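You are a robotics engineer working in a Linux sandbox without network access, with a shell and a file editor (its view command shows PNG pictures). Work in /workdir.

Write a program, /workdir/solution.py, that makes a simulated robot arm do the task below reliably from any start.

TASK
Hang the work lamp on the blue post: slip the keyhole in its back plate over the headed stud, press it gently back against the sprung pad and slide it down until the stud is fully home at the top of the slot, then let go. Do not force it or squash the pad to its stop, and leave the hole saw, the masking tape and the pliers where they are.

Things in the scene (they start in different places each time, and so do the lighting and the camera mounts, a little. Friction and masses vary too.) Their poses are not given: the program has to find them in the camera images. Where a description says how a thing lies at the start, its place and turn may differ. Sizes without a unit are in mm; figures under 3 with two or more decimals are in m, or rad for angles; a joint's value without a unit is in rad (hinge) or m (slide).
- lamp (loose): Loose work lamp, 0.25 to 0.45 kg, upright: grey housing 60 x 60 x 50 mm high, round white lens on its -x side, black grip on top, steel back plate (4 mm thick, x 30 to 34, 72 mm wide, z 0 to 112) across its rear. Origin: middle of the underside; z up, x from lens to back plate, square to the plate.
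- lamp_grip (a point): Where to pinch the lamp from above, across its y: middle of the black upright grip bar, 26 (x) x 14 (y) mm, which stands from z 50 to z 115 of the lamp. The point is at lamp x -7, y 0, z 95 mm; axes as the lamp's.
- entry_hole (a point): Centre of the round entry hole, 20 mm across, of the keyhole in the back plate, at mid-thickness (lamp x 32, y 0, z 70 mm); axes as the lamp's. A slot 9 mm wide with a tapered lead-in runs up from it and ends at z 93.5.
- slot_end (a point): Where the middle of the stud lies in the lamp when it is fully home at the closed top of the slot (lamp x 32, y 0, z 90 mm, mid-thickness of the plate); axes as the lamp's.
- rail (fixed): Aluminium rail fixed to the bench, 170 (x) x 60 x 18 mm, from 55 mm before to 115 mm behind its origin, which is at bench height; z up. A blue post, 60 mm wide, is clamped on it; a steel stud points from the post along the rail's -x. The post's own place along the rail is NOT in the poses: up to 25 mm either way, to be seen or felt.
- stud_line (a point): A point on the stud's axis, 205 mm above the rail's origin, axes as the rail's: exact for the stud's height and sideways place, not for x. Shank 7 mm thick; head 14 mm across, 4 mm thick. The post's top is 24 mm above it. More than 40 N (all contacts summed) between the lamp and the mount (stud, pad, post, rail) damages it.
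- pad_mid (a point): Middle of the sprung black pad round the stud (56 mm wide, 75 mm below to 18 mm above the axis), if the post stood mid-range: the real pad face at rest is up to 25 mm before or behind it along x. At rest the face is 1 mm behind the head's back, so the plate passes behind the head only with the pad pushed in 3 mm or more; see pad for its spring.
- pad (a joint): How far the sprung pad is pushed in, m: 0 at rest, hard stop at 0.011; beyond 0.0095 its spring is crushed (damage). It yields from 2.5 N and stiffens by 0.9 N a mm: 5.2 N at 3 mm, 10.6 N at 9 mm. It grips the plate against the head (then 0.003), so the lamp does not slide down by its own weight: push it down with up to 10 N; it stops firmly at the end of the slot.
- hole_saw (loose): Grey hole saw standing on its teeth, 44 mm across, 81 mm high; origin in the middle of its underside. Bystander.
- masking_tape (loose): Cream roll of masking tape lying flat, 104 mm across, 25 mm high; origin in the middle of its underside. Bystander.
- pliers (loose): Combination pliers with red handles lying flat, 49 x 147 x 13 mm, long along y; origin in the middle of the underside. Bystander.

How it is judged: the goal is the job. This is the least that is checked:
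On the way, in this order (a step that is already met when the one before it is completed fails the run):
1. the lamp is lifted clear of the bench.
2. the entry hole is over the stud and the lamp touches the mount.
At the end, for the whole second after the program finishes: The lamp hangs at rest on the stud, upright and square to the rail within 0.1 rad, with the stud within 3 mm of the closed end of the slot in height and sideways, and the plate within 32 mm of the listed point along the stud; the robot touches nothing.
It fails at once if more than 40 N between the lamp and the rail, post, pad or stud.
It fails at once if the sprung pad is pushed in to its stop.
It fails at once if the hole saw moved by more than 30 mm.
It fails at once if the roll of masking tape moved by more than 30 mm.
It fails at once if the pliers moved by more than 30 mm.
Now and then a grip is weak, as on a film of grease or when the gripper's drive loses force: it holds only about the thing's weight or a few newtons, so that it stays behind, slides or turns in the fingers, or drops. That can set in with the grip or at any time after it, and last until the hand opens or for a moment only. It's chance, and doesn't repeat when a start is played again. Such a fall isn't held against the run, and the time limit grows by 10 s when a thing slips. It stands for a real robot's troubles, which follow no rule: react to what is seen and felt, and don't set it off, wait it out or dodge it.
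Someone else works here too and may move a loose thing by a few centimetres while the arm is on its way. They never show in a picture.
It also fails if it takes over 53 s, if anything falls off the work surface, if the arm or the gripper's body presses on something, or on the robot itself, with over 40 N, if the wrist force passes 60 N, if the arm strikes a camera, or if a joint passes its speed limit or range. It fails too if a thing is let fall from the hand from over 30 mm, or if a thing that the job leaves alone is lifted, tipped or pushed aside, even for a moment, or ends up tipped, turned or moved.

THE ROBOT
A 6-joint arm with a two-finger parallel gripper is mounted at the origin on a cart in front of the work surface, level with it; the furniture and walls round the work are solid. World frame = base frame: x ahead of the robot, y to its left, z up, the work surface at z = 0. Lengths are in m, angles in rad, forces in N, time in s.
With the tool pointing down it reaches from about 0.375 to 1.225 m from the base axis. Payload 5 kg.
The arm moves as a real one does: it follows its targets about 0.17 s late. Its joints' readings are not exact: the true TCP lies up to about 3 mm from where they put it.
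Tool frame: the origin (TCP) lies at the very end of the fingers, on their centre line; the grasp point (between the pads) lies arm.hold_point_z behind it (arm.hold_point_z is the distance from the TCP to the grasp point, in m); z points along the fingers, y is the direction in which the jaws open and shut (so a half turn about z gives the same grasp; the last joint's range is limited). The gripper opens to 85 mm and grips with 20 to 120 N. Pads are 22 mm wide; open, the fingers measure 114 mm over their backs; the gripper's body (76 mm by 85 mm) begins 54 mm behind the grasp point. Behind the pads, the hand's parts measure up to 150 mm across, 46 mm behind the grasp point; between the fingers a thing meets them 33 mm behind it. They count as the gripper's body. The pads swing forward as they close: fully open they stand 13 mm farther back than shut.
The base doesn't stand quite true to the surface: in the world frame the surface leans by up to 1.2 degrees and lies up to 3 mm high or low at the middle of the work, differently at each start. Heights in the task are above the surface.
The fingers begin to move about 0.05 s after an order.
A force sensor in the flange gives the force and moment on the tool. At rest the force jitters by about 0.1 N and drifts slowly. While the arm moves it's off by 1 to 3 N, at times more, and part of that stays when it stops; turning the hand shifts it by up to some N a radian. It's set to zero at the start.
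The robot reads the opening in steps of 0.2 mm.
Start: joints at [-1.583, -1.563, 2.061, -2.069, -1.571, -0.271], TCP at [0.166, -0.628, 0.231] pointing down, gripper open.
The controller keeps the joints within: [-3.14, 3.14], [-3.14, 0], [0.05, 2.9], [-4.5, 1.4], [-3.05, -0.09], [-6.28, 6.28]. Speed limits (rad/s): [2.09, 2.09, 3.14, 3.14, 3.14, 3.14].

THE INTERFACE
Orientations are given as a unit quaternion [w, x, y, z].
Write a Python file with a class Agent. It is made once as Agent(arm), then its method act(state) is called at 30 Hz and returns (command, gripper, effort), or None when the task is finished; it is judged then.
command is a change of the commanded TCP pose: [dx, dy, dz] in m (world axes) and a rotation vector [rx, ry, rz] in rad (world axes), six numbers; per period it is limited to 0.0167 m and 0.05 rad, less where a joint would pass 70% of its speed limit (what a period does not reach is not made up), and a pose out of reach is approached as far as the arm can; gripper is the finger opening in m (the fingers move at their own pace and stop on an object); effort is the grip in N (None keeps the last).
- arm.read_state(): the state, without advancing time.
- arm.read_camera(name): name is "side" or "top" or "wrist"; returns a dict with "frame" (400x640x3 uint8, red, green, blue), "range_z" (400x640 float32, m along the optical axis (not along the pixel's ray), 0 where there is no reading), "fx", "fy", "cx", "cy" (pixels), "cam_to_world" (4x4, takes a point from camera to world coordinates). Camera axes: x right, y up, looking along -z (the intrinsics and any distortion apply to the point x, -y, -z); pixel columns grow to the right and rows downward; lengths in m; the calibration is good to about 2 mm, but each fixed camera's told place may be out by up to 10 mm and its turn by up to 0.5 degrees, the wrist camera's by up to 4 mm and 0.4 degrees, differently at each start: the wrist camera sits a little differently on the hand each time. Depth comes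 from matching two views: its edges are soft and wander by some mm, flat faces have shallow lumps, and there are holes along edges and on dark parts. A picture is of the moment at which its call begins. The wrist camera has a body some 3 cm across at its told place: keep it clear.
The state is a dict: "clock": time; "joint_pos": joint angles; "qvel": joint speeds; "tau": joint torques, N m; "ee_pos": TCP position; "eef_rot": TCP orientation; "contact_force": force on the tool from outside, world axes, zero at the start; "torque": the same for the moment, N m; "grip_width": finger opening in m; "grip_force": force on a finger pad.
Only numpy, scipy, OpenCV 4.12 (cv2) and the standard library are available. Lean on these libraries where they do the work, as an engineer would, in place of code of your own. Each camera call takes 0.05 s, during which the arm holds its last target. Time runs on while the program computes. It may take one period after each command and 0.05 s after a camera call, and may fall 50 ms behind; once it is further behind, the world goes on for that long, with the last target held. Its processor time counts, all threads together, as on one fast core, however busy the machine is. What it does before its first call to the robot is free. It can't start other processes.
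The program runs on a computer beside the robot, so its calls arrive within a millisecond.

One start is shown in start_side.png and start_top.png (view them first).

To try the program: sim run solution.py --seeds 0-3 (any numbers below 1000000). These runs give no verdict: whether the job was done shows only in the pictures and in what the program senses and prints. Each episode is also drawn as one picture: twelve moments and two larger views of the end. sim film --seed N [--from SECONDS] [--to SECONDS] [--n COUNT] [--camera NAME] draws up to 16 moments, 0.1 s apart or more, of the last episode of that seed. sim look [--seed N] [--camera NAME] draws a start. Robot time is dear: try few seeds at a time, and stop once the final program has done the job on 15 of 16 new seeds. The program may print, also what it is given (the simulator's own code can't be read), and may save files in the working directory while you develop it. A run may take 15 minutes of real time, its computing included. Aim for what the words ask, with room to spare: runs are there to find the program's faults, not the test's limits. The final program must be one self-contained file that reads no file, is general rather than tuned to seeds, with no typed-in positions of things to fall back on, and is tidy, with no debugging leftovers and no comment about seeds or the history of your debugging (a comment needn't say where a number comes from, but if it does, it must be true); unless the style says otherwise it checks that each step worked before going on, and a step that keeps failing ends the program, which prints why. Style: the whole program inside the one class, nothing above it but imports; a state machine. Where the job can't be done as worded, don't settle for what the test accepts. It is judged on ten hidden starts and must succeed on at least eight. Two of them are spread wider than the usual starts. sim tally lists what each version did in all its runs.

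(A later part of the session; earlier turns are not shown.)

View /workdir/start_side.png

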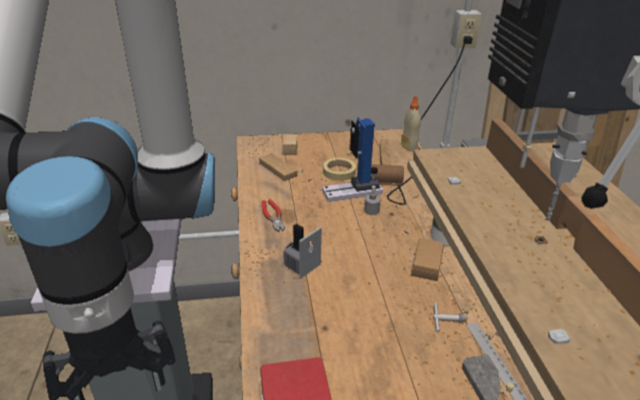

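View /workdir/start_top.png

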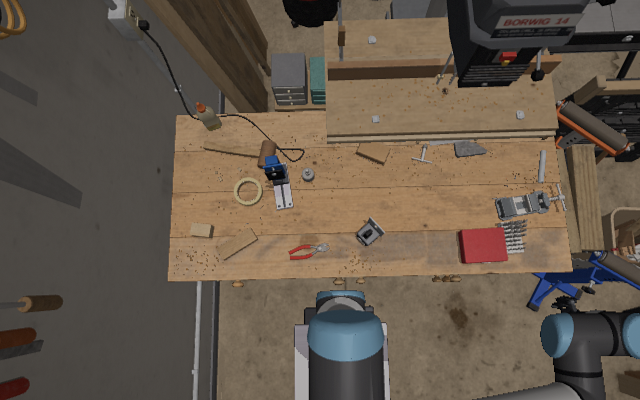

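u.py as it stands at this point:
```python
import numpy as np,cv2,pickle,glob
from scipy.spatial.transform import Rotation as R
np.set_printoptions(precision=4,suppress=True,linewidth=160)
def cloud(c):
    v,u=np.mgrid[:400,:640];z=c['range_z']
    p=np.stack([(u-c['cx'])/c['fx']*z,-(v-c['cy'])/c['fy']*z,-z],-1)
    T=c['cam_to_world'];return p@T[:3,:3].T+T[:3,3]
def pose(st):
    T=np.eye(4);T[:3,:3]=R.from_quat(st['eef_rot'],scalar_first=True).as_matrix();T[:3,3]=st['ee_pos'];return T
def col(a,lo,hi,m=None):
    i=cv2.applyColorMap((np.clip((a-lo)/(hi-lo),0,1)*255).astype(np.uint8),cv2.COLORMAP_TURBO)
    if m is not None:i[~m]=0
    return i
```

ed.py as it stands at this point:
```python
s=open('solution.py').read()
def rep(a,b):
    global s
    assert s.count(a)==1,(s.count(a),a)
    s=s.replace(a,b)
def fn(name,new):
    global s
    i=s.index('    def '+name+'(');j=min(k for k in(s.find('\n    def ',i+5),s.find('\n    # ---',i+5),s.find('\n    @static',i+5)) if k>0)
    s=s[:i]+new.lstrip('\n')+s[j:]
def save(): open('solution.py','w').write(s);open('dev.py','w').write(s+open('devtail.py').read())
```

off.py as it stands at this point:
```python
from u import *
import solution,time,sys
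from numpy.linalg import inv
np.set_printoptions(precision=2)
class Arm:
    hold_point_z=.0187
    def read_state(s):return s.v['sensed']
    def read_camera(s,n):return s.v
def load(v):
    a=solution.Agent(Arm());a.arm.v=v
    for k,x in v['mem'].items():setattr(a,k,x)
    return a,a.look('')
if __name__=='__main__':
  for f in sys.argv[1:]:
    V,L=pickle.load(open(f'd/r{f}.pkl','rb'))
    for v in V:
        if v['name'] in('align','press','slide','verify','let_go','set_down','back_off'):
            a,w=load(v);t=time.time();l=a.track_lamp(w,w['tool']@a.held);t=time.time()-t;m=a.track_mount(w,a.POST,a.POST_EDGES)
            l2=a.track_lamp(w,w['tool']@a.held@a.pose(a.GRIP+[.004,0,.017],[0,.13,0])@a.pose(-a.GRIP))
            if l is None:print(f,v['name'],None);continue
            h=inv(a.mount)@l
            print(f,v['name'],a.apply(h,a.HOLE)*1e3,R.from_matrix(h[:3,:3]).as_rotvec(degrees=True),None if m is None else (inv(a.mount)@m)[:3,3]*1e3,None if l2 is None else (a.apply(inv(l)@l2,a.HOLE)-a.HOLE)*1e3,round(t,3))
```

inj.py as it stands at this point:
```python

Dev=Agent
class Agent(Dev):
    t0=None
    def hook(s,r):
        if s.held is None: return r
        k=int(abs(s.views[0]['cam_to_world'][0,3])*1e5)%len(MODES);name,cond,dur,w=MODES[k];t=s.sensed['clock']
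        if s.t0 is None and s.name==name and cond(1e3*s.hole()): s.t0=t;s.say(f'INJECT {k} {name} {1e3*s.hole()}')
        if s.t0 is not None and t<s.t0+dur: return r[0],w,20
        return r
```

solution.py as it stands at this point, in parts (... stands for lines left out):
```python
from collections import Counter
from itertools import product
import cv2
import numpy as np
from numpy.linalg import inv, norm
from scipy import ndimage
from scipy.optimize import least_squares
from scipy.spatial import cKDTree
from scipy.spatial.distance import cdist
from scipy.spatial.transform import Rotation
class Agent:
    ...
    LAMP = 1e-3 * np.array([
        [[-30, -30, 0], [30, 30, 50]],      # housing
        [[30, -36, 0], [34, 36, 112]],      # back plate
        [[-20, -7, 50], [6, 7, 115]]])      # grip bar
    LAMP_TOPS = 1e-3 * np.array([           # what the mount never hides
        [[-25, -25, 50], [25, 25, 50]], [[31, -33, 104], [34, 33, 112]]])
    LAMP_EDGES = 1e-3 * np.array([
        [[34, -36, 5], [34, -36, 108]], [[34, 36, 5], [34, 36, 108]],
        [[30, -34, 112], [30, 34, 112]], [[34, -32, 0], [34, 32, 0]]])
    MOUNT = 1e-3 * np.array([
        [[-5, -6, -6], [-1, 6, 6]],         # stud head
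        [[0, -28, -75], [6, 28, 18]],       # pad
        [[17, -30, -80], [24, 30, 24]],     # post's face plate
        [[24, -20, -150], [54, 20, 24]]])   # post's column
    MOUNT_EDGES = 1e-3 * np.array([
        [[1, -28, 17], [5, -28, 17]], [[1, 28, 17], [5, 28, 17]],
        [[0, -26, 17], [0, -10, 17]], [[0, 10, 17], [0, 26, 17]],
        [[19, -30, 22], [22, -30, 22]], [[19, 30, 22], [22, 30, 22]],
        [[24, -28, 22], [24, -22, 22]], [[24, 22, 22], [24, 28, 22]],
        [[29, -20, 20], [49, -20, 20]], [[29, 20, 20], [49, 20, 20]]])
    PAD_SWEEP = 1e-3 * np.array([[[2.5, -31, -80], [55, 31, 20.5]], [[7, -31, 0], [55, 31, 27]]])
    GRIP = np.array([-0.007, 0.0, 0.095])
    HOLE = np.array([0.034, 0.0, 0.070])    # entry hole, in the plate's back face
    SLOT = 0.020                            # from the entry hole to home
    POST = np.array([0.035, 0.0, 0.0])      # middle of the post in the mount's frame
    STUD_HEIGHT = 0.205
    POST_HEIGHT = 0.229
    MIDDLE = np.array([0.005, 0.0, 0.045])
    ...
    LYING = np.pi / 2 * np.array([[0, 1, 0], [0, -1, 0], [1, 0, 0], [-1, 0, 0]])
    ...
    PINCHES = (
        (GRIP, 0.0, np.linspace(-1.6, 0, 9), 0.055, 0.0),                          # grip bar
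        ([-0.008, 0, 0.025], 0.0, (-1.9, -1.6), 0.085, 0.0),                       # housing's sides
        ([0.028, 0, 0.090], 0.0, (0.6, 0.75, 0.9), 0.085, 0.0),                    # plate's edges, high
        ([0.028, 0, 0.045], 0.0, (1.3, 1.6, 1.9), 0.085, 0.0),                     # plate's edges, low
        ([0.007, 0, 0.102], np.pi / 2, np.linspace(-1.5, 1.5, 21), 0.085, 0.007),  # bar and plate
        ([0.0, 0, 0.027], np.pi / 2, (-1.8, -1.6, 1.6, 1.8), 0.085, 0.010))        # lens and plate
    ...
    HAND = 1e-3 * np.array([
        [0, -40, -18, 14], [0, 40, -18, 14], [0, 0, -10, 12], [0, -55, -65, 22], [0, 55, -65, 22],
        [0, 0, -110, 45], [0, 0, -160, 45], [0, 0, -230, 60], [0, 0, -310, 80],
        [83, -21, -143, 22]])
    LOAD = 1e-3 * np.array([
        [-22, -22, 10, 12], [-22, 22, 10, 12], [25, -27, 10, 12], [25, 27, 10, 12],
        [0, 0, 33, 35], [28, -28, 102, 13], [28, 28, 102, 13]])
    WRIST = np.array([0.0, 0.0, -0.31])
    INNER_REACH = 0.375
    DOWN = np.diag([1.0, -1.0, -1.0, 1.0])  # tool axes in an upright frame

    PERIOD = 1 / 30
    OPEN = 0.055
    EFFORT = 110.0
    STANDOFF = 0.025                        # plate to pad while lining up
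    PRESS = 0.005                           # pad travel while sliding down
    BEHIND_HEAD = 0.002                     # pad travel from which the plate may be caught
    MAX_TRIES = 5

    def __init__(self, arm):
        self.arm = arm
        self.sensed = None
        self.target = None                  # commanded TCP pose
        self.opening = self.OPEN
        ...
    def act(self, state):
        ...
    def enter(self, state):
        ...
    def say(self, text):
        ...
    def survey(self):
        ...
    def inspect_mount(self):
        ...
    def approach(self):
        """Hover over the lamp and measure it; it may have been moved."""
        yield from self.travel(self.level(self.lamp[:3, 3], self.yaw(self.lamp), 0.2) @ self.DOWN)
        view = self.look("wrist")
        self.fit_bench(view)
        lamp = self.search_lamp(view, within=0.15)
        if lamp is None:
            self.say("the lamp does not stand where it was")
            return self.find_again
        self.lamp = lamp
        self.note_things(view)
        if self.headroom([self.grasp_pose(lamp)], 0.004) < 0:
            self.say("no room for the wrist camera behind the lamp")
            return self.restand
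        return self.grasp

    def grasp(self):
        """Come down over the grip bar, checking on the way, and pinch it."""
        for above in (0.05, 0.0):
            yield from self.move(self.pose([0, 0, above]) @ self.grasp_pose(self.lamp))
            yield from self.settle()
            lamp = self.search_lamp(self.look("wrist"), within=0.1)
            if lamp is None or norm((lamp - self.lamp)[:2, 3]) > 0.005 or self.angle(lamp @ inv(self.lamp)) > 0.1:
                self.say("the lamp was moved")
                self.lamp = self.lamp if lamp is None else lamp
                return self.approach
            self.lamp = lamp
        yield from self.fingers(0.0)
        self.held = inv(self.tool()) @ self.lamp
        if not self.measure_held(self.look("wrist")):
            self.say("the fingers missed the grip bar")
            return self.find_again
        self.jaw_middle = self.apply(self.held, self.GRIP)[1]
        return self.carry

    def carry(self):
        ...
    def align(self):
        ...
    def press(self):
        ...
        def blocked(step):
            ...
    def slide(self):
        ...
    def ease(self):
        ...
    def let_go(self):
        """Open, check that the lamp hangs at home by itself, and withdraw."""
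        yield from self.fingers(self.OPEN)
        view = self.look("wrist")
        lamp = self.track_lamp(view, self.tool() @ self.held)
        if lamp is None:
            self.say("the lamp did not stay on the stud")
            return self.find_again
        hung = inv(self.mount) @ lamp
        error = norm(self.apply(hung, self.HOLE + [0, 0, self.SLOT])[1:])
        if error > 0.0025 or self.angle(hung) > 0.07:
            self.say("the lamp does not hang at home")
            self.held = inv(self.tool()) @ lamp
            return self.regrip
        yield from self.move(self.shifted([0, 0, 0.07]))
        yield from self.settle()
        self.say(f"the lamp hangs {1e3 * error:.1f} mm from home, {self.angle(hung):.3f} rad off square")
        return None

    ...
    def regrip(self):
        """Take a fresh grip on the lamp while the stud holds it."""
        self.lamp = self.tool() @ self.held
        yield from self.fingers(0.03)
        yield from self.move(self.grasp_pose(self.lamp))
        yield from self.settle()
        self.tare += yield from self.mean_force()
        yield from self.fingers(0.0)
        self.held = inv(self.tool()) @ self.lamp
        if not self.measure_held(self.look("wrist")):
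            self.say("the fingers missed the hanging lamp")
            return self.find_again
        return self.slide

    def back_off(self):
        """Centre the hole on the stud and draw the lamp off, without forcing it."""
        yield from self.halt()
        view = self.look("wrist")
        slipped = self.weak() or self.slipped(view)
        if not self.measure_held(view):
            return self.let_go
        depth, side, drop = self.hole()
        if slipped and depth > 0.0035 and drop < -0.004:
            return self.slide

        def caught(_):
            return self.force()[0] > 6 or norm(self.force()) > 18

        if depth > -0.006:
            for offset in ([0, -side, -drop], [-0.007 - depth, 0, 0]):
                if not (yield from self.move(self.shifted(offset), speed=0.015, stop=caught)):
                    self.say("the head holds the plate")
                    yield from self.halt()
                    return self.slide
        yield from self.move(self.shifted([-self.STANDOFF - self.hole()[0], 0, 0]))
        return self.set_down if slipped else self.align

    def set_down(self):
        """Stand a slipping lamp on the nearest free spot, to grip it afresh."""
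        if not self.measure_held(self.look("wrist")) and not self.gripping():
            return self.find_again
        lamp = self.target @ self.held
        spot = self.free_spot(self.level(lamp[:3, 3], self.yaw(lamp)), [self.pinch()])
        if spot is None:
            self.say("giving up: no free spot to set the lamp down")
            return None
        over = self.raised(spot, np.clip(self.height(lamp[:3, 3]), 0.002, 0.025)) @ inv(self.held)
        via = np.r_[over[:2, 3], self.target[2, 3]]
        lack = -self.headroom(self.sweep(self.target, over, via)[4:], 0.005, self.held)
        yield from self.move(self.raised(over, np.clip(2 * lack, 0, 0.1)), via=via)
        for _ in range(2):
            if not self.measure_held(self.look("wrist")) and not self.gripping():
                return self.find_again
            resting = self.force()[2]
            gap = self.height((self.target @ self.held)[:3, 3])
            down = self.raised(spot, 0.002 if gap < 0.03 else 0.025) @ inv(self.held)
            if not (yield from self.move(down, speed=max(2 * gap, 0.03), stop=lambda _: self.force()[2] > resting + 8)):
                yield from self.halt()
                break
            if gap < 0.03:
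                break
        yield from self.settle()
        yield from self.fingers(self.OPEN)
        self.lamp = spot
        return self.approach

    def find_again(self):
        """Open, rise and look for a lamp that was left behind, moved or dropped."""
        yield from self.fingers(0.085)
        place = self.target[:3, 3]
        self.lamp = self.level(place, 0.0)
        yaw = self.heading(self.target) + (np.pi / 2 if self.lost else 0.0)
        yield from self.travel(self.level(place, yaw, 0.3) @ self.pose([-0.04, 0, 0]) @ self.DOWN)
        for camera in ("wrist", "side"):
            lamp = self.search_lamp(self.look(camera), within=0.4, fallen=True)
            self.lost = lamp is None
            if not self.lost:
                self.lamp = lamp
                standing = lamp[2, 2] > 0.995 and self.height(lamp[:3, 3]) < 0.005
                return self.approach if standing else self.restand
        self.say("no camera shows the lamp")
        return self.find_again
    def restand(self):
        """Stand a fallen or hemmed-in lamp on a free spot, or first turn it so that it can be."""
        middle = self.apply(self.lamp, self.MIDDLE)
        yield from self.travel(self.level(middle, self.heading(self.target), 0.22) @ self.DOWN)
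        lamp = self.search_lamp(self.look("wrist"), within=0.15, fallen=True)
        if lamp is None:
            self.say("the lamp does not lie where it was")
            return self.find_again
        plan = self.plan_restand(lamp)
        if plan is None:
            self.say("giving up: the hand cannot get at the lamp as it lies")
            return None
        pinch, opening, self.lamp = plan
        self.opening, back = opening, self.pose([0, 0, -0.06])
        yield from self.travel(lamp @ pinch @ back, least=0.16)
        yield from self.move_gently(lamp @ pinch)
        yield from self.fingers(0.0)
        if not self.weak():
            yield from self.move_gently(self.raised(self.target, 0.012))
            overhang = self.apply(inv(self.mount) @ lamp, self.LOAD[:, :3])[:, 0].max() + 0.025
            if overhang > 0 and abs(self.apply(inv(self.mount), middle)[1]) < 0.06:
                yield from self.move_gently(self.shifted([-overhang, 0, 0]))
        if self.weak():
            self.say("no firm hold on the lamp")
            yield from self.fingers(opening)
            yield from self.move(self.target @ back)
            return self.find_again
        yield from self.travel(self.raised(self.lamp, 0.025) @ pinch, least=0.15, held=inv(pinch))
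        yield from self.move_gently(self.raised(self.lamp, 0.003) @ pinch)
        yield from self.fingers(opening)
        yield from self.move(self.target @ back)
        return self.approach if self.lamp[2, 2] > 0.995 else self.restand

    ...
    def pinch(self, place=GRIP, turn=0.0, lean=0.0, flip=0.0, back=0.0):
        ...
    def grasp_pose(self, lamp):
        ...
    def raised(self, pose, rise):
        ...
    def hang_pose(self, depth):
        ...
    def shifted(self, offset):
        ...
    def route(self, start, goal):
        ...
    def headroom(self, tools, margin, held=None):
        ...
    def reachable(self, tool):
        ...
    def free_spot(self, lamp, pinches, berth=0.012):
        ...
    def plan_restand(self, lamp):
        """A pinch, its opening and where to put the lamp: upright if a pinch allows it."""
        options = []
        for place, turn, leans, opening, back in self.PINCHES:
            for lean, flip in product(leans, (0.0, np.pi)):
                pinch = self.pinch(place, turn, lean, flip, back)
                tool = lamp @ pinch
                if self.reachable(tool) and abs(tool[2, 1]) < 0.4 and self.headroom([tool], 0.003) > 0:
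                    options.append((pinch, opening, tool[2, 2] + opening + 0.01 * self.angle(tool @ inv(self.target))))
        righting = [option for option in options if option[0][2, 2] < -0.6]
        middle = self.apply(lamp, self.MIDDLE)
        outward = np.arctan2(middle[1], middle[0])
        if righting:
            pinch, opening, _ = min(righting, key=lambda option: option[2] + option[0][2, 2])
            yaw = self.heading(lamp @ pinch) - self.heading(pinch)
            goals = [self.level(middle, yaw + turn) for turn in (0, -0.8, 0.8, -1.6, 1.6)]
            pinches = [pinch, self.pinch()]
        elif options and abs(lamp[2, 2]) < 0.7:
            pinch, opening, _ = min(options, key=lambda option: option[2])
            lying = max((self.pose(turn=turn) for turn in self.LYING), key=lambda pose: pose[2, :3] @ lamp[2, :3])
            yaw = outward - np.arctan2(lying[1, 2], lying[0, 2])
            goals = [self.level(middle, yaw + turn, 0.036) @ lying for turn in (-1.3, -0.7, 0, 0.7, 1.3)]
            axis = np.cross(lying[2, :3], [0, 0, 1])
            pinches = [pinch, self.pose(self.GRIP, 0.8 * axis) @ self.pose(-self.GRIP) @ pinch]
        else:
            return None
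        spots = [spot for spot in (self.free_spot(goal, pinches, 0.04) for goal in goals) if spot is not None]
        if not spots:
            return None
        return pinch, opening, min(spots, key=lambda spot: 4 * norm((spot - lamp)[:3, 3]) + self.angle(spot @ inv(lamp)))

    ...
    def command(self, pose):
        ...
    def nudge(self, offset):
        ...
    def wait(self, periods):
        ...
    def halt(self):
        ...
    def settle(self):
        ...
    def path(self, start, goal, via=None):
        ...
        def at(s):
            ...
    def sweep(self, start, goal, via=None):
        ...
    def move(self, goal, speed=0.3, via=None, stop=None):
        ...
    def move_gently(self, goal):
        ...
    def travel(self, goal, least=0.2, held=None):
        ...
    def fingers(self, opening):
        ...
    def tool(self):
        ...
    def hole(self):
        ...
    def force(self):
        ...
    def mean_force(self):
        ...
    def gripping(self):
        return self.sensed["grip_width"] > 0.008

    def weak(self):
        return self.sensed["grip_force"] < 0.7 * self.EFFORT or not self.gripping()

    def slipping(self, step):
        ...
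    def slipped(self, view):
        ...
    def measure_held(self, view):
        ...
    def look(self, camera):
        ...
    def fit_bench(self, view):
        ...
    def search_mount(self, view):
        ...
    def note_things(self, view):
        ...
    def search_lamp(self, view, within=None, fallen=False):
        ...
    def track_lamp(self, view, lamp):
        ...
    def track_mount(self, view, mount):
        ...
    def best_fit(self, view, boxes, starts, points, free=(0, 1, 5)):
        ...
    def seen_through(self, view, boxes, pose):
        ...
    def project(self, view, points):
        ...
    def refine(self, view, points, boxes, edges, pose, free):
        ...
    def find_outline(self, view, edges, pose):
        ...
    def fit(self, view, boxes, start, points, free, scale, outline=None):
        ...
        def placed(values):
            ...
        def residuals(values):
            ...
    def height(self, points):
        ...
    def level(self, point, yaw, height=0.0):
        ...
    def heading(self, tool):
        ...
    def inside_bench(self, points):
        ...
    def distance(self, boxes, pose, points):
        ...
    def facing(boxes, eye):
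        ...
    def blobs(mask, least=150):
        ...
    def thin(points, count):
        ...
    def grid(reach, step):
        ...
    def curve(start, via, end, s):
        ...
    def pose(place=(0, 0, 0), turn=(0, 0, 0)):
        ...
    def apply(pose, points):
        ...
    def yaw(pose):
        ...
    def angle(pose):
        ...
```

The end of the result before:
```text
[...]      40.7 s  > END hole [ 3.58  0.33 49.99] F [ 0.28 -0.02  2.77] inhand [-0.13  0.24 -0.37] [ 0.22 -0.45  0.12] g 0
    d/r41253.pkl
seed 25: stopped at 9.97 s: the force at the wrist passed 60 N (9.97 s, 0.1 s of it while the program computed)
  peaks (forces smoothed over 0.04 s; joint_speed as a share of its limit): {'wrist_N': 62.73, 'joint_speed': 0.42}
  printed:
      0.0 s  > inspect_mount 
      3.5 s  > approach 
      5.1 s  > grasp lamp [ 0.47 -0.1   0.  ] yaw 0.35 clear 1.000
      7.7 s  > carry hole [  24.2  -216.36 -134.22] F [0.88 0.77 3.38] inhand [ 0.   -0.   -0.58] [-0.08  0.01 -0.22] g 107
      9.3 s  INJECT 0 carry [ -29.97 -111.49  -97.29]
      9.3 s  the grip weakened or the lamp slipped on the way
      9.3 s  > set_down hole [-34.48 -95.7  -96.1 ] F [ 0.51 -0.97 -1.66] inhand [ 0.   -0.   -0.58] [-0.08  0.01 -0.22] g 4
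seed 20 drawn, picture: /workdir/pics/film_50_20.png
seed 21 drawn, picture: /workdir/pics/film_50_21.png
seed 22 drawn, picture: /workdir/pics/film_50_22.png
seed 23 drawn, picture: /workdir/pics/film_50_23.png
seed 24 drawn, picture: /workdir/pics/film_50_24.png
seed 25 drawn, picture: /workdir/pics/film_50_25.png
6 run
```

```bash
cd /workdir; python3 - <<'E'
from u import *
for f in('40108','33336','63245','41253'):
    V,L=pickle.load(open(f'd/r{f}.pkl','rb'))
    print(f,sorted({(round(s['grip_width'],3),int(s['grip_force'])//5*5) for s in L if s['name']=='restand' and s['grip_force']>5}))
from ed import *
import ed
fn('set_down','''
    def set_down(self):
        """Stand a slipping lamp on the nearest free spot, to grip it afresh."""
        if not self.measure_held(self.look("wrist")):
            return self.let_go if norm(self.hole()) < 0.04 else self.find_again
        lamp = self.target @ self.held
        spot = self.free_spot(self.level(lamp[:3, 3], self.yaw(lamp)), [self.pinch()])
        if spot is None:
            self.say("giving up: no free spot to set the lamp down")
            return None
        before = self.force()

        def disturbed(_):
            return not self.gripping() or norm(self.force() - before) > 8

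        over = self.raised(spot, max(self.height(lamp[:3, 3]), 0.003)) @ inv(self.held)
        room = self.headroom(self.sweep(self.target, over), 0.01, self.held)
        rise = min(-room, 0.04) if room < 0 else -np.clip(min(room, self.height(lamp[:3, 3])) - 0.045, 0, None)
        via = (self.target + over)[:3, 3] / 2 + [0, 0, rise]
        if (yield from self.move(self.raised(over, rise), via=via, stop=disturbed)):
            for step in range(120):
                if disturbed(step) or (step % 5 == 0 and not self.measure_held(self.look("wrist"))):
                    break
                lamp = self.target @ self.held
                gap = self.height(lamp[:3, 3]) - 0.03 * self.angle(lamp @ inv(spot))
                if gap < 0.001:
                    break
                yield from self.command(self.raised(self.target, -self.PERIOD * np.clip(3 * gap, 0.012, 0.12)))
        if disturbed(0):
            yield from self.halt()
        yield from self.settle()
        if not self.measure_held(self.look("wrist")):
            self.say("the lamp dropped")
            return self.find_again
        if self.height((self.tool() @ self.held)[:3, 3]) > 0.02:
            return self.set_down
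        yield from self.fingers(self.OPEN)
        self.lamp = spot
        return self.approach
''')
rep('''        return self.sensed["grip_width"] > 0.008''','''        return self.sensed["grip_width"] > 0.008''')
rep("< 0.7 * self.EFFORT","< 0.8 * self.EFFORT")
rep('''        if lamp is None:
            return False
        self.held = inv(tool) @ lamp
''','''        if lamp is None:
            return False
        x, y, z = self.apply(inv(tool) @ lamp, self.GRIP)
        if abs(x) > 0.022 or abs(y) > 0.008 or z > 0.018:
            return False
        self.held = inv(tool) @ lamp
''')
rep("lamp = self.track_lamp(view, self.tool() @ self.held)","lamp = self.track_lamp(view, self.mount @ self.pose([0.003, 0, -self.SLOT] - self.HOLE))")
rep('''        error = norm(self.apply(hung, self.HOLE + [0, 0, self.SLOT])[1:])
        if error > 0.0025''','''        error = norm(self.apply(hung, self.HOLE + [0, 0, self.SLOT])[1:])
        if error > 0.002''')
rep('''            self.say("the fingers missed the hanging lamp")
            return self.find_again
        return self.slide''','''            self.say("the fingers missed the hanging lamp")
            return self.let_go
        return self.slide if self.hole()[0] > self.BEHIND_HEAD else self.back_off''')
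rep("if slipped and depth > 0.0035 and drop < -0.004:","if depth > self.BEHIND_HEAD and drop < -0.008:")
rep("OPEN = 0.055","OPEN = 0.07");rep("MAX_TRIES = 5","MAX_TRIES = 7")
rep('''        for above in (0.05, 0.0):
            yield from self.move(self.pose([0, 0, above]) @ self.grasp_pose(self.lamp))
''','''        for above, move in ((0.05, self.move), (0.0, self.move_gently)):
            yield from move(self.raised(self.grasp_pose(self.lamp), above))
''')
rep('''        yield from self.travel(self.raised(self.lamp, 0.025) @ pinch, least=0.15, held=inv(pinch))
''','''        yield from self.travel(self.raised(self.lamp, 0.06) @ pinch, least=0.14, held=inv(pinch))
        if not self.gripping():
            self.say("the lamp dropped")
            return self.find_again
''')
rep("pinch, opening, _ = min(options, key=lambda option: option[2])","pinch, opening, _ = min(options, key=lambda option: option[2] + 3 * norm(option[0][:3, 3] - self.MIDDLE))")
save()
E
cat > inj2.py <<'E'

Dev=Agent
class Agent(Dev):
    t0=None;on=False;w=.0125
    def hook(s,r):
        if s.held is None: return r
        k=int(abs(s.views[0]['cam_to_world'][0,3])*1e5)%len(MODES);name,cond,dur,f=MODES[k];t=s.sensed['clock']
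        if s.t0 is None and s.name==name and cond(1e3*s.hole()): s.t0=t;s.on=True;s.say(f'INJECT {k} {name} {1e3*s.hole()}')
        if s.on and (t>s.t0+dur or r[1]>0): s.on=False
        if s.on:
            if f==0: return r[0],.018,20
            s.w+=np.clip((s.sensed['grip_force']-f)*1e-5,-1e-4,1e-4);return r[0],s.w,20
        return r
MODES=[('carry',lambda h:abs(h[1])<120,.25,0),('press',lambda h:h[0]>1,99,3),('slide',lambda h:h[2]<-1,99,2),('slide',lambda h:h[2]<-9,99,0),('press',lambda h:h[0]>3.8,99,3)]
E
cat dev.py inj2.py > dev2.py; sim run dev2.py --seeds 25-31 | grep -v -e '> insp' -e '> grasp' | cut -c1-165 | tee o2.txt
```

```text
40108 [(0.051, 110), (0.051, 115), (0.052, 115), (0.053, 45), (0.067, 115), (0.067, 120), (0.068, 115), (0.069, 25)]
33336 [(0.068, 120), (0.069, 120), (0.07, 60), (0.071, 50)]
63245 [(0.013, 105), (0.014, 5)]
41253 [(0.052, 110), (0.053, 45)]
seed 25: stopped at 39.08 s: the program stopped with an error, or used up its computing time (39.08 s, 0.08 s of it while the program computed)
  peaks (forces smoothed over 0.04 s; joint_speed as a share of its limit): {'wrist_N': 9.62, 'joint_speed': 0.42}
  printed:
    Traceback (most recent call last):
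      File "/workdir/dev2.py", line 976, in act
        f='d/r%d.pkl'%(int(s.views[0]['frame'].sum())%100000);print(f);pickle.dump((s.views,s.log),open(f,'wb'))
                                                                       ~~~~~~~~~~~^^^^^^^^^^^^^^^^^^^^^^^^^^^^^^
    OSError: [Errno 27] File too large
      3.5 s  > approach 
      8.1 s  > carry hole [  23.72 -216.17 -134.16] F [0.67 0.62 3.58] inhand [ 0.06  0.   -0.58] [ 0.01 -0.05 -0.28] g 107
      9.6 s  INJECT 0 carry [ -25.84 -118.18  -98.6 ]
      9.8 s  the grip weakened or the lamp slipped on the way
      9.8 s  > set_down hole [-35.1  -86.22 -95.95] F [ 0.15  0.05 -0.65] inhand [ 0.06  0.   -0.58] [ 0.01 -0.05 -0.28] g 0
     12.0 s  > approach hole [  -8.59 -126.59 -131.67] F [ 0.58 -0.06  0.61] inhand [  3.95  -0.61 -28.65] [-1.52  2.53 -4.68] g 0
     16.2 s  > carry hole [ -10.87 -129.57 -134.23] F [0.39 0.25 2.44] inhand [-0.16  0.   -0.46] [ 0.03 -0.07  0.06] g 107
     16.6 s  the grip weakened or the lamp slipped on the way
     16.6 s  > set_down hole [ -11.31 -129.51 -122.98] F [ 0.42  0.26 -2.87] inhand [-0.16  0.   -0.46] [ 0.03 -0.07  0.06] g 45
     18.6 s  > approach hole [ -12.05 -129.15 -133.19] F [ 0.43 -0.37  0.91] inhand [-0.01  0.07 -4.32] [0.1  2.71 0.01] g 0
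     22.8 s  > carry hole [ -15.18 -129.78 -134.2 ] F [0.43 0.02 2.58] inhand [-0.17 -0.   -0.45] [ 0.01 -0.03 -0.04] g 107
     22.9 s  the grip weakened or the lamp slipped on the way
     22.9 s  > set_down hole [ -15.45 -129.68 -133.95] F [ 0.61 -0.41 -3.01] inhand [-0.17 -0.   -0.45] [ 0.01 -0.03 -0.04] g 36
     24.0 s  > approach hole [ -16.17 -129.6  -133.89] F [ 0.42 -0.23  0.23] inhand [-0.64 -0.09 -6.4 ] [0.21 0.61 0.03] g 0
     28.2 s  > carry hole [ -16.88 -130.3  -134.19] F [0.53 0.09 2.22] inhand [-0.22  0.   -0.44] [ 0.13 -0.04  0.02] g 107
     30.6 s  > align hole [-32.04   0.01  -2.69] F [ 0.38 -0.05 -2.06] inhand [-0.22  0.   -0.44] [ 0.13 -0.04  0.02] g 107
     31.0 s  > press hole [-25.22   0.17  -0.34] F [ 0.02 -0.3  -2.57] inhand [-0.2   0.03 -0.37] [ 0.11 -0.04  0.06] g 107
     33.7 s  > slide hole [ 4.75  0.05 -0.34] F [-6.59 -0.28  1.9 ] inhand [-0.22  0.07 -0.42] [ 0.26 -0.01 -0.07] g 107
     37.1 s  > ease hole [  5.18   0.31 -19.94] F [-5.54 -0.3   7.07] inhand [-0.25  0.27 -0.43] [ 0.19 -0.12  0.03] g 108
     37.5 s  > let_go hole [  3.67   0.29 -19.92] F [-4.14 -0.28  6.26] inhand [-0.25  0.27 -0.43] [ 0.19 -0.12  0.03] g 108
     39.1 s  the lamp hangs 0.3 mm from home, 0.004 rad off square
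     39.1 s  > END hole [ 3.57  0.28 50.01] F [ 0.32 -0.65  2.42] inhand [-0.25  0.27 -0.43] [ 0.19 -0.12  0.03] g 0
    d/r71678.pkl
seed 26: ran (20.34 s, 0.11 s of it while the program computed)
  peaks (forces smoothed over 0.04 s; joint_speed as a share of its limit): {'wrist_N': 7.45, 'joint_speed': 0.48}
  printed:
      3.6 s  > approach 
      8.8 s  > carry hole [  27.25 -371.71 -134.17] F [-1.68  0.34  2.77] inhand [ 0.56  0.   -0.55] [ 0.   -0.02 -0.17] g 108
     12.5 s  > align hole [-32.13   0.03  -2.98] F [ 0.11  0.22 -3.91] inhand [ 0.56  0.   -0.55] [ 0.   -0.02 -0.17] g 107
     12.8 s  > press hole [-25.58   0.56  -0.57] F [-0.7   0.64 -4.15] inhand [ 0.58 -0.19 -0.54] [ 0.03  0.01 -0.14] g 107
     15.5 s  > slide hole [ 4.74  0.04 -0.26] F [-6.84 -0.22  1.07] inhand [ 0.61 -0.15 -0.48] [ 0.    0.07 -0.22] g 107
     16.6 s  INJECT 3 slide [ 4.97  0.02 -9.02]
     17.1 s  > ease hole [  2.82   0.24 -19.78] F [ 0.4  -0.03  4.5 ] inhand [-2.37  0.03 -9.42] [ 0.21 -0.04 -0.18] g 0
     17.5 s  > let_go hole [  2.85   0.22 -19.46] F [ 0.12 -0.26  4.18] inhand [-2.37  0.03 -9.42] [ 0.21 -0.04 -0.18] g 0
     19.0 s  the lamp hangs 0.3 mm from home, 0.005 rad off square
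     19.0 s  > END hole [ 2.87  0.19 50.45] F [0.34 0.09 3.94] inhand [-2.37  0.03 -9.42] [ 0.21 -0.04 -0.18] g 0
    d/r58900.pkl
seed 27: ran (27.35 s, 0.28 s of it while the program computed)
  peaks (forces smoothed over 0.04 s; joint_speed as a share of its limit): {'wrist_N': 6.61, 'joint_speed': 0.41}; upsets: ['lamp was moved 32 mm at 4.8 s']
  printed:
      3.5 s  > approach 
      8.8 s  > carry hole [ 136.18 -294.68 -136.94] F [-2.25 -2.26  4.16] inhand [ 0.17 -0.   -1.19] [-0.21  0.1   0.3 ] g 108
     12.7 s  > align hole [-32.11  -0.05  -2.8 ] F [-1.89  4.53 -2.82] inhand [ 0.17 -0.   -1.19] [-0.21  0.1   0.3 ] g 107
     13.0 s  > press hole [-25.2   -0.33  -0.22] F [-1.93  4.59 -3.16] inhand [ 0.16  0.3  -1.14] [-0.46  0.    0.29] g 107
     15.1 s  INJECT 1 press [ 1.25  0.03 -0.08]
     15.3 s  the plate did not get behind the head
     15.3 s  > back_off hole [ 2.72  0.06 -0.16] F [-5.05 -0.01  0.66] inhand [ 0.16  0.3  -1.14] [-0.46  0.    0.29] g 75
     16.6 s  > set_down hole [-15.95  -0.03   0.11] F [ 0.61 -0.46  3.13] inhand [ 0.05  0.06 -0.97] [-0.32  0.33  0.22] g 0
     16.6 s  > let_go hole [-15.95  -0.03   0.11] F [ 0.61 -0.46  3.13] inhand [ 0.05  0.06 -0.97] [-0.32  0.33  0.22] g 0
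     17.2 s  the lamp does not hang at home
     17.2 s  > regrip hole [-22.29 -17.84 -62.54] F [0.77 0.06 3.45] inhand [ 11.9  -50.88 -99.  ] [ 74.83 -12.23  26.85] g 0
     20.7 s  the fingers missed the hanging lamp
     20.7 s  > let_go hole [-22.29 -17.84 -62.54] F [ 0.11  0.07 -0.06] inhand [ 0.01 -0.01 -0.01] [-0.  0.  0.] g 0
     21.4 s  the lamp did not stay on the stud
     21.4 s  > find_again hole [-22.27 -17.85 -62.55] F [ 0.04  0.14 -0.05] inhand [ 0.01 -0.01 -0.01] [-0.  0.  0.] g 0
     24.6 s  > restand hole [-54.27 -31.73  89.82] F [ 0.14  1.78 -6.1 ] inhand [ 0.01 -0.01 -0.01] [-0.  0.  0.] g 0
     25.9 s  giving up: the hand cannot get at the lamp as it lies
     25.9 s  > END hole [13.16 18.24  9.99] F [-0.26  1.14 -5.79] inhand [ 0.01 -0.01 -0.01] [-0.  0.  0.] g 0
    d/r97926.pkl
seed 28: ran (48.1 s, 0.75 s of it while the program computed)
  peaks (forces smoothed over 0.04 s; joint_speed as a share of its limit): {'wrist_N': 9.97, 'joint_speed': 0.35}
  printed:
      4.0 s  > approach 
      9.4 s  > carry hole [  44.44 -254.32 -135.65] F [-1.21 -0.35  1.41] inhand [-0.11  0.   -0.03] [-0.18 -0.08 -0.05] g 108
     13.2 s  > align hole [-32.11   0.04  -2.81] F [-0.07  1.58 -2.71] inhand [-0.11  0.   -0.03] [-0.18 -0.08 -0.05] g 107
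     13.6 s  > press hole [-25.01  -0.27  -0.59] F [-0.3   1.54 -2.71] inhand [-0.16  0.09 -0.02] [-0.22 -0.12 -0.14] g 107
     15.6 s  INJECT 1 press [ 1.23  0.01 -0.08]
     15.8 s  the plate did not get behind the head
     15.8 s  > back_off hole [ 2.66  0.03 -0.18] F [-5.54 -0.05  0.6 ] inhand [-0.16  0.09 -0.02] [-0.22 -0.12 -0.14] g 75
     17.1 s  > set_down hole [-15.92   0.02   0.1 ] F [ 0.59 -0.12  3.79] inhand [-0.22  0.1   0.1 ] [-0.2  -0.06 -0.15] g 0
     17.1 s  > let_go hole [-15.92   0.02   0.1 ] F [ 0.59 -0.12  3.79] inhand [-0.22  0.1   0.1 ] [-0.2  -0.06 -0.15] g 0
     17.7 s  the lamp did not stay on the stud
     17.7 s  > find_again hole [-26.95   0.04   0.09] F [ 0.4  -0.65  3.3 ] inhand [-0.22  0.1   0.1 ] [-0.2  -0.06 -0.15] g 0
     19.1 s  > restand hole [-65.     0.24  88.86] F [ 0.39 -0.35  2.92] inhand [-0.22  0.1   0.1 ] [-0.2  -0.06 -0.15] g 0
     30.6 s  > approach hole [   4.92 -136.75 -126.93] F [ 3.47 -1.79  2.84] inhand [-0.22  0.1   0.1 ] [-0.2  -0.06 -0.15] g 0
     36.0 s  > carry hole [ -24.58 -124.58 -134.93] F [ 0.89 -0.64  5.61] inhand [-0.44  0.   -0.15] [-0.12 -0.13 -0.16] g 107
     38.3 s  > align hole [-32.11   0.02  -2.84] F [ 0.35 -0.48  0.77] inhand [-0.44  0.   -0.15] [-0.12 -0.13 -0.16] g 107
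     38.6 s  > press hole [-25.5    0.11  -0.42] F [-0.05 -0.19  0.35] inhand [-0.42  0.02 -0.13] [-0.09 -0.08 -0.08] g 107
     41.2 s  > slide hole [ 4.64 -0.1  -0.3 ] F [-6.68 -0.25  1.72] inhand [-0.43 -0.04 -0.13] [ 0.03 -0.1  -0.18] g 107
     44.8 s  > ease hole [  5.18   0.08 -20.02] F [-5.8  -0.19  7.08] inhand [-0.51  0.13 -0.11] [-0.05 -0.28 -0.34] g 108
     45.1 s  > let_go hole [  3.75   0.06 -20.  ] F [-5.03 -0.22  6.66] inhand [-0.51  0.13 -0.11] [-0.05 -0.28 -0.34] g 108
     46.7 s  the lamp hangs 0.4 mm from home, 0.007 rad off square
     46.7 s  > END hole [ 3.64  0.04 49.95] F [ 0.37 -0.22  2.64] inhand [-0.51  0.13 -0.11] [-0.05 -0.28 -0.34] g 0
    d/r33606.pkl
seed 29: ran (19.46 s, 0.07 s of it while the program computed)
  peaks (forces smoothed over 0.04 s; joint_speed as a share of its limit): {'wrist_N': 7.27, 'joint_speed': 0.38}
  printed:
      3.7 s  > approach 
      8.5 s  > carry hole [  35.67 -251.41 -134.3 ] F [-12.53  -1.48   1.53] inhand [ 0.17 -0.   -0.08] [ 0.03 -0.    0.47] g 108
     11.7 s  > align hole [-32.06   0.06  -2.83] F [-9.01  1.54 -3.28] inhand [ 0.17 -0.   -0.08] [ 0.03 -0.    0.47] g 107
     12.0 s  > press hole [-25.31   0.    -0.59] F [-9.18  1.81 -3.09] inhand [ 0.17  0.06 -0.09] [-0.    0.    0.44] g 107
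     14.7 s  > slide hole [ 4.64  0.06 -0.39] F [-6.8  -0.18  1.51] inhand [ 0.21  0.02 -0.05] [-0.08  0.14  0.57] g 107
     15.7 s  INJECT 3 slide [ 4.95  0.05 -9.18]
     16.2 s  > ease hole [  2.66   0.46 -19.98] F [ 0.06 -0.51  3.36] inhand [-2.9  0.4 -9. ] [-0.12  0.04  0.6 ] g 0
     16.6 s  > let_go hole [  2.66   0.47 -19.67] F [ 0.62 -0.12  3.39] inhand [-2.9  0.4 -9. ] [-0.12  0.04  0.6 ] g 0
     18.2 s  the lamp hangs 0.4 mm from home, 0.004 rad off square
     18.2 s  > END hole [ 2.69  0.46 50.24] F [ 0.18 -0.19  2.76] inhand [-2.9  0.4 -9. ] [-0.12  0.04  0.6 ] g 0
    d/r97301.pkl
seed 30: stopped at 63.00 s: out of time (63.0 s, 0.85 s of it while the program computed)
  peaks (forces smoothed over 0.04 s; joint_speed as a share of its limit): {'wrist_N': 42.17, 'joint_speed': 0.49}
  printed:
      3.5 s  > approach 
      9.5 s  > carry hole [-133.34 -203.6  -133.65] F [ 3.92 -2.44  2.53] inhand [ 0.14 -0.   -0.83] [ 0.08 -0.02  0.23] g 107
     13.8 s  > align hole [-32.16   0.01  -2.88] F [-1.1  -2.98 -3.9 ] inhand [ 0.14 -0.   -0.83] [ 0.08 -0.02  0.23] g 107
     14.1 s  > press hole [-25.03   0.4   -0.42] F [-1.41 -3.04 -3.73] inhand [ 0.1   0.08 -0.86] [0.28 0.02 0.13] g 107
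     16.2 s  INJECT 1 press [ 1.25  0.07 -0.09]
     16.4 s  the plate did not get behind the head
     16.4 s  > back_off hole [ 3.15  0.05 -0.22] F [-5.52 -0.48  0.53] inhand [ 0.1   0.08 -0.86] [0.28 0.02 0.13] g 69
     17.8 s  > set_down hole [-15.93  -0.04   0.11] F [ 0.21 -0.42  4.07] inhand [ 0.07  0.15 -0.76] [0.14 0.06 0.14] g 0
     17.8 s  > let_go hole [-15.93  -0.04   0.11] F [ 0.21 -0.42  4.07] inhand [ 0.07  0.15 -0.76] [0.14 0.06 0.14] g 0
     18.4 s  the lamp did not stay on the stud
     18.4 s  > find_again hole [-26.94  -0.01   0.06] F [ 0.58 -0.58  3.23] inhand [ 0.07  0.15 -0.76] [0.14 0.06 0.14] g 0
     19.9 s  > restand hole [-64.88  -0.54  88.82] F [ 0.41 -0.43  3.13] inhand [ 0.07  0.15 -0.76] [0.14 0.06 0.14] g 0
     30.0 s  > restand hole [-169.63 -163.21 -134.75] F [2.15 2.13 5.53] inhand [ 0.07  0.15 -0.76] [0.14 0.06 0.14] g 0
     41.5 s  > approach hole [-164.31 -187.87 -126.97] F [1.11 1.29 5.06] inhand [ 0.07  0.15 -0.76] [0.14 0.06 0.14] g 0
     46.2 s  the lamp was moved
     46.2 s  > approach hole [-165.78 -149.55 -133.45] F [1.88 3.37 3.63] inhand [ 0.07  0.15 -0.76] [0.14 0.06 0.14] g 0
     50.7 s  > carry hole [-166.22 -149.43 -133.33] F [1.73 3.51 7.68] inhand [-0.13  0.   -0.74] [ 0.04 -0.01  0.04] g 107
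     50.8 s  the grip weakened or the lamp slipped on the way
     50.8 s  > set_down hole [-166.29 -149.43 -133.28] F [2.14 3.05 0.85] inhand [-0.13  0.   -0.74] [ 0.04 -0.01  0.04] g 58
     52.1 s  > approach hole [-163.74 -149.1  -133.43] F [1.77 3.24 3.33] inhand [-0.32 -0.06 -3.18] [0.19 0.03 0.06] g 0
    d/r47100.pkl
     56.5 s  > carry hole [-163.33 -149.22 -133.37] F [1.65 3.5  7.96] inhand [-0.21 -0.   -0.64] [0.02 0.01 0.12] g 107
    d/r47100.pkl
     59.8 s  > align hole [-32.16   0.01  -2.81] F [ 0.85 -1.05 -0.05] inhand [-0.21 -0.   -0.64] [0.02 0.01 0.12] g 107
     60.1 s  > press hole [-25.62   0.4   -0.54] F [ 0.16 -0.38 -0.12] inhand [-0.28  0.23 -0.72] [ 0.18 -0.03  0.12] g 107
    d/r47100.pkl
     62.8 s  > slide hole [ 4.68 -0.04 -0.37] F [-6.61  0.2   1.52] inhand [-0.29  0.14 -0.71] [0.07 0.07 0.11] g 107
seed 31: ran (40.73 s, 0.17 s of it while the program computed)
  peaks (forces smoothed over 0.04 s; joint_speed as a share of its limit): {'wrist_N': 9.75, 'joint_speed': 0.55}; upsets: ['lamp was moved 18 mm at 4.8 s']
  printed:
      3.5 s  > approach 
      8.5 s  > carry hole [ -15.31 -160.16 -135.9 ] F [-5.94 -3.43  4.58] inhand [0.28 0.   0.06] [-0.17 -0.1  -0.03] g 107
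      8.7 s  the grip weakened or the lamp slipped on the way
      8.7 s  > set_down hole [ -15.53 -160.03 -135.69] F [-5.46 -3.97 -3.61] inhand [0.28 0.   0.06] [-0.17 -0.1  -0.03] g 45
      9.8 s  > approach hole [ -14.59 -160.62 -135.87] F [-5.52 -3.4  -0.39] inhand [-0.03 -0.07 -5.38] [-0.45 -0.1  -0.19] g 0
     14.1 s  > carry hole [ -13.87 -160.99 -135.85] F [-5.33 -4.13  1.17] inhand [0.15 0.   0.02] [-0.2  -0.06 -0.09] g 107
     17.1 s  > align hole [-32.15   0.    -2.87] F [-4.07 -0.08 -3.42] inhand [0.15 0.   0.02] [-0.2  -0.06 -0.09] g 107
     17.4 s  > press hole [-26.04  -0.34  -0.52] F [-4.62  0.2  -3.34] inhand [ 0.18 -0.03  0.04] [-0.27 -0.05 -0.2 ] g 107
     19.6 s  INJECT 1 press [ 1.24  0.04 -0.11]
     19.8 s  the plate did not get behind the head
     19.8 s  > back_off hole [ 3.16  0.07 -0.21] F [-5.17 -0.33  0.77] inhand [ 0.18 -0.03  0.04] [-0.27 -0.05 -0.2 ] g 71
     21.1 s  > set_down hole [-16.04   0.03  -0.21] F [ 0.42 -0.18 -0.73] inhand [0.17 0.03 0.11] [-0.41 -0.03 -0.27] g 3
     24.5 s  > approach hole [ -66.77   74.08 -134.06] F [ 0.32 -0.03  3.75] inhand [-3.77 -0.25 -6.12] [-0.49  1.22 -0.29] g 0
     28.9 s  > carry hole [ -66.81   73.35 -134.11] F [ 0.87 -0.52  4.96] inhand [ 0.06  0.   -0.11] [-0.2  -0.14 -0.13] g 107
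     31.0 s  > align hole [-32.15   0.    -2.68] F [ 0.52 -0.42  0.05] inhand [ 0.06  0.   -0.11] [-0.2  -0.14 -0.13] g 107
     31.4 s  > press hole [-25.55   0.13  -0.35] F [-0.15 -0.04 -0.24] inhand [ 0.1   0.12 -0.06] [-0.21 -0.12 -0.14] g 107
     34.0 s  > slide hole [ 4.73 -0.08 -0.3 ] F [-6.87  0.01  1.63] inhand [ 0.05  0.1  -0.09] [-0.37 -0.08 -0.21] g 107
     37.4 s  > ease hole [  5.26  -0.51 -19.83] F [-5.94 -0.19  7.47] inhand [ 0.   -0.22 -0.13] [-0.45 -0.32 -0.28] g 108
     37.9 s  > let_go hole [  3.69  -0.54 -19.84] F [-4.06 -1.05  6.32] inhand [ 0.   -0.22 -0.13] [-0.45 -0.32 -0.28] g 108
     39.4 s  the lamp hangs 0.2 mm from home, 0.003 rad off square
     39.4 s  > END hole [ 3.57 -0.49 50.09] F [-0.08  0.08  3.63] inhand [ 0.   -0.22 -0.13] [-0.45 -0.32 -0.28] g 0
    d/r95005.pkl
seed 25 drawn, picture: /workdir/pics/film_57_25.png
seed 26 drawn, picture: /workdir/pics/film_57_26.png
seed 27 drawn, picture: /workdir/pics/film_57_27.png
seed 28 drawn, picture: /workdir/pics/film_57_28.png
seed 29 drawn, picture: /workdir/pics/film_57_29.png
seed 30 drawn, picture: /workdir/pics/film_57_30.png
seed 31 drawn, picture: /workdir/pics/film_57_31.png
7 run
```

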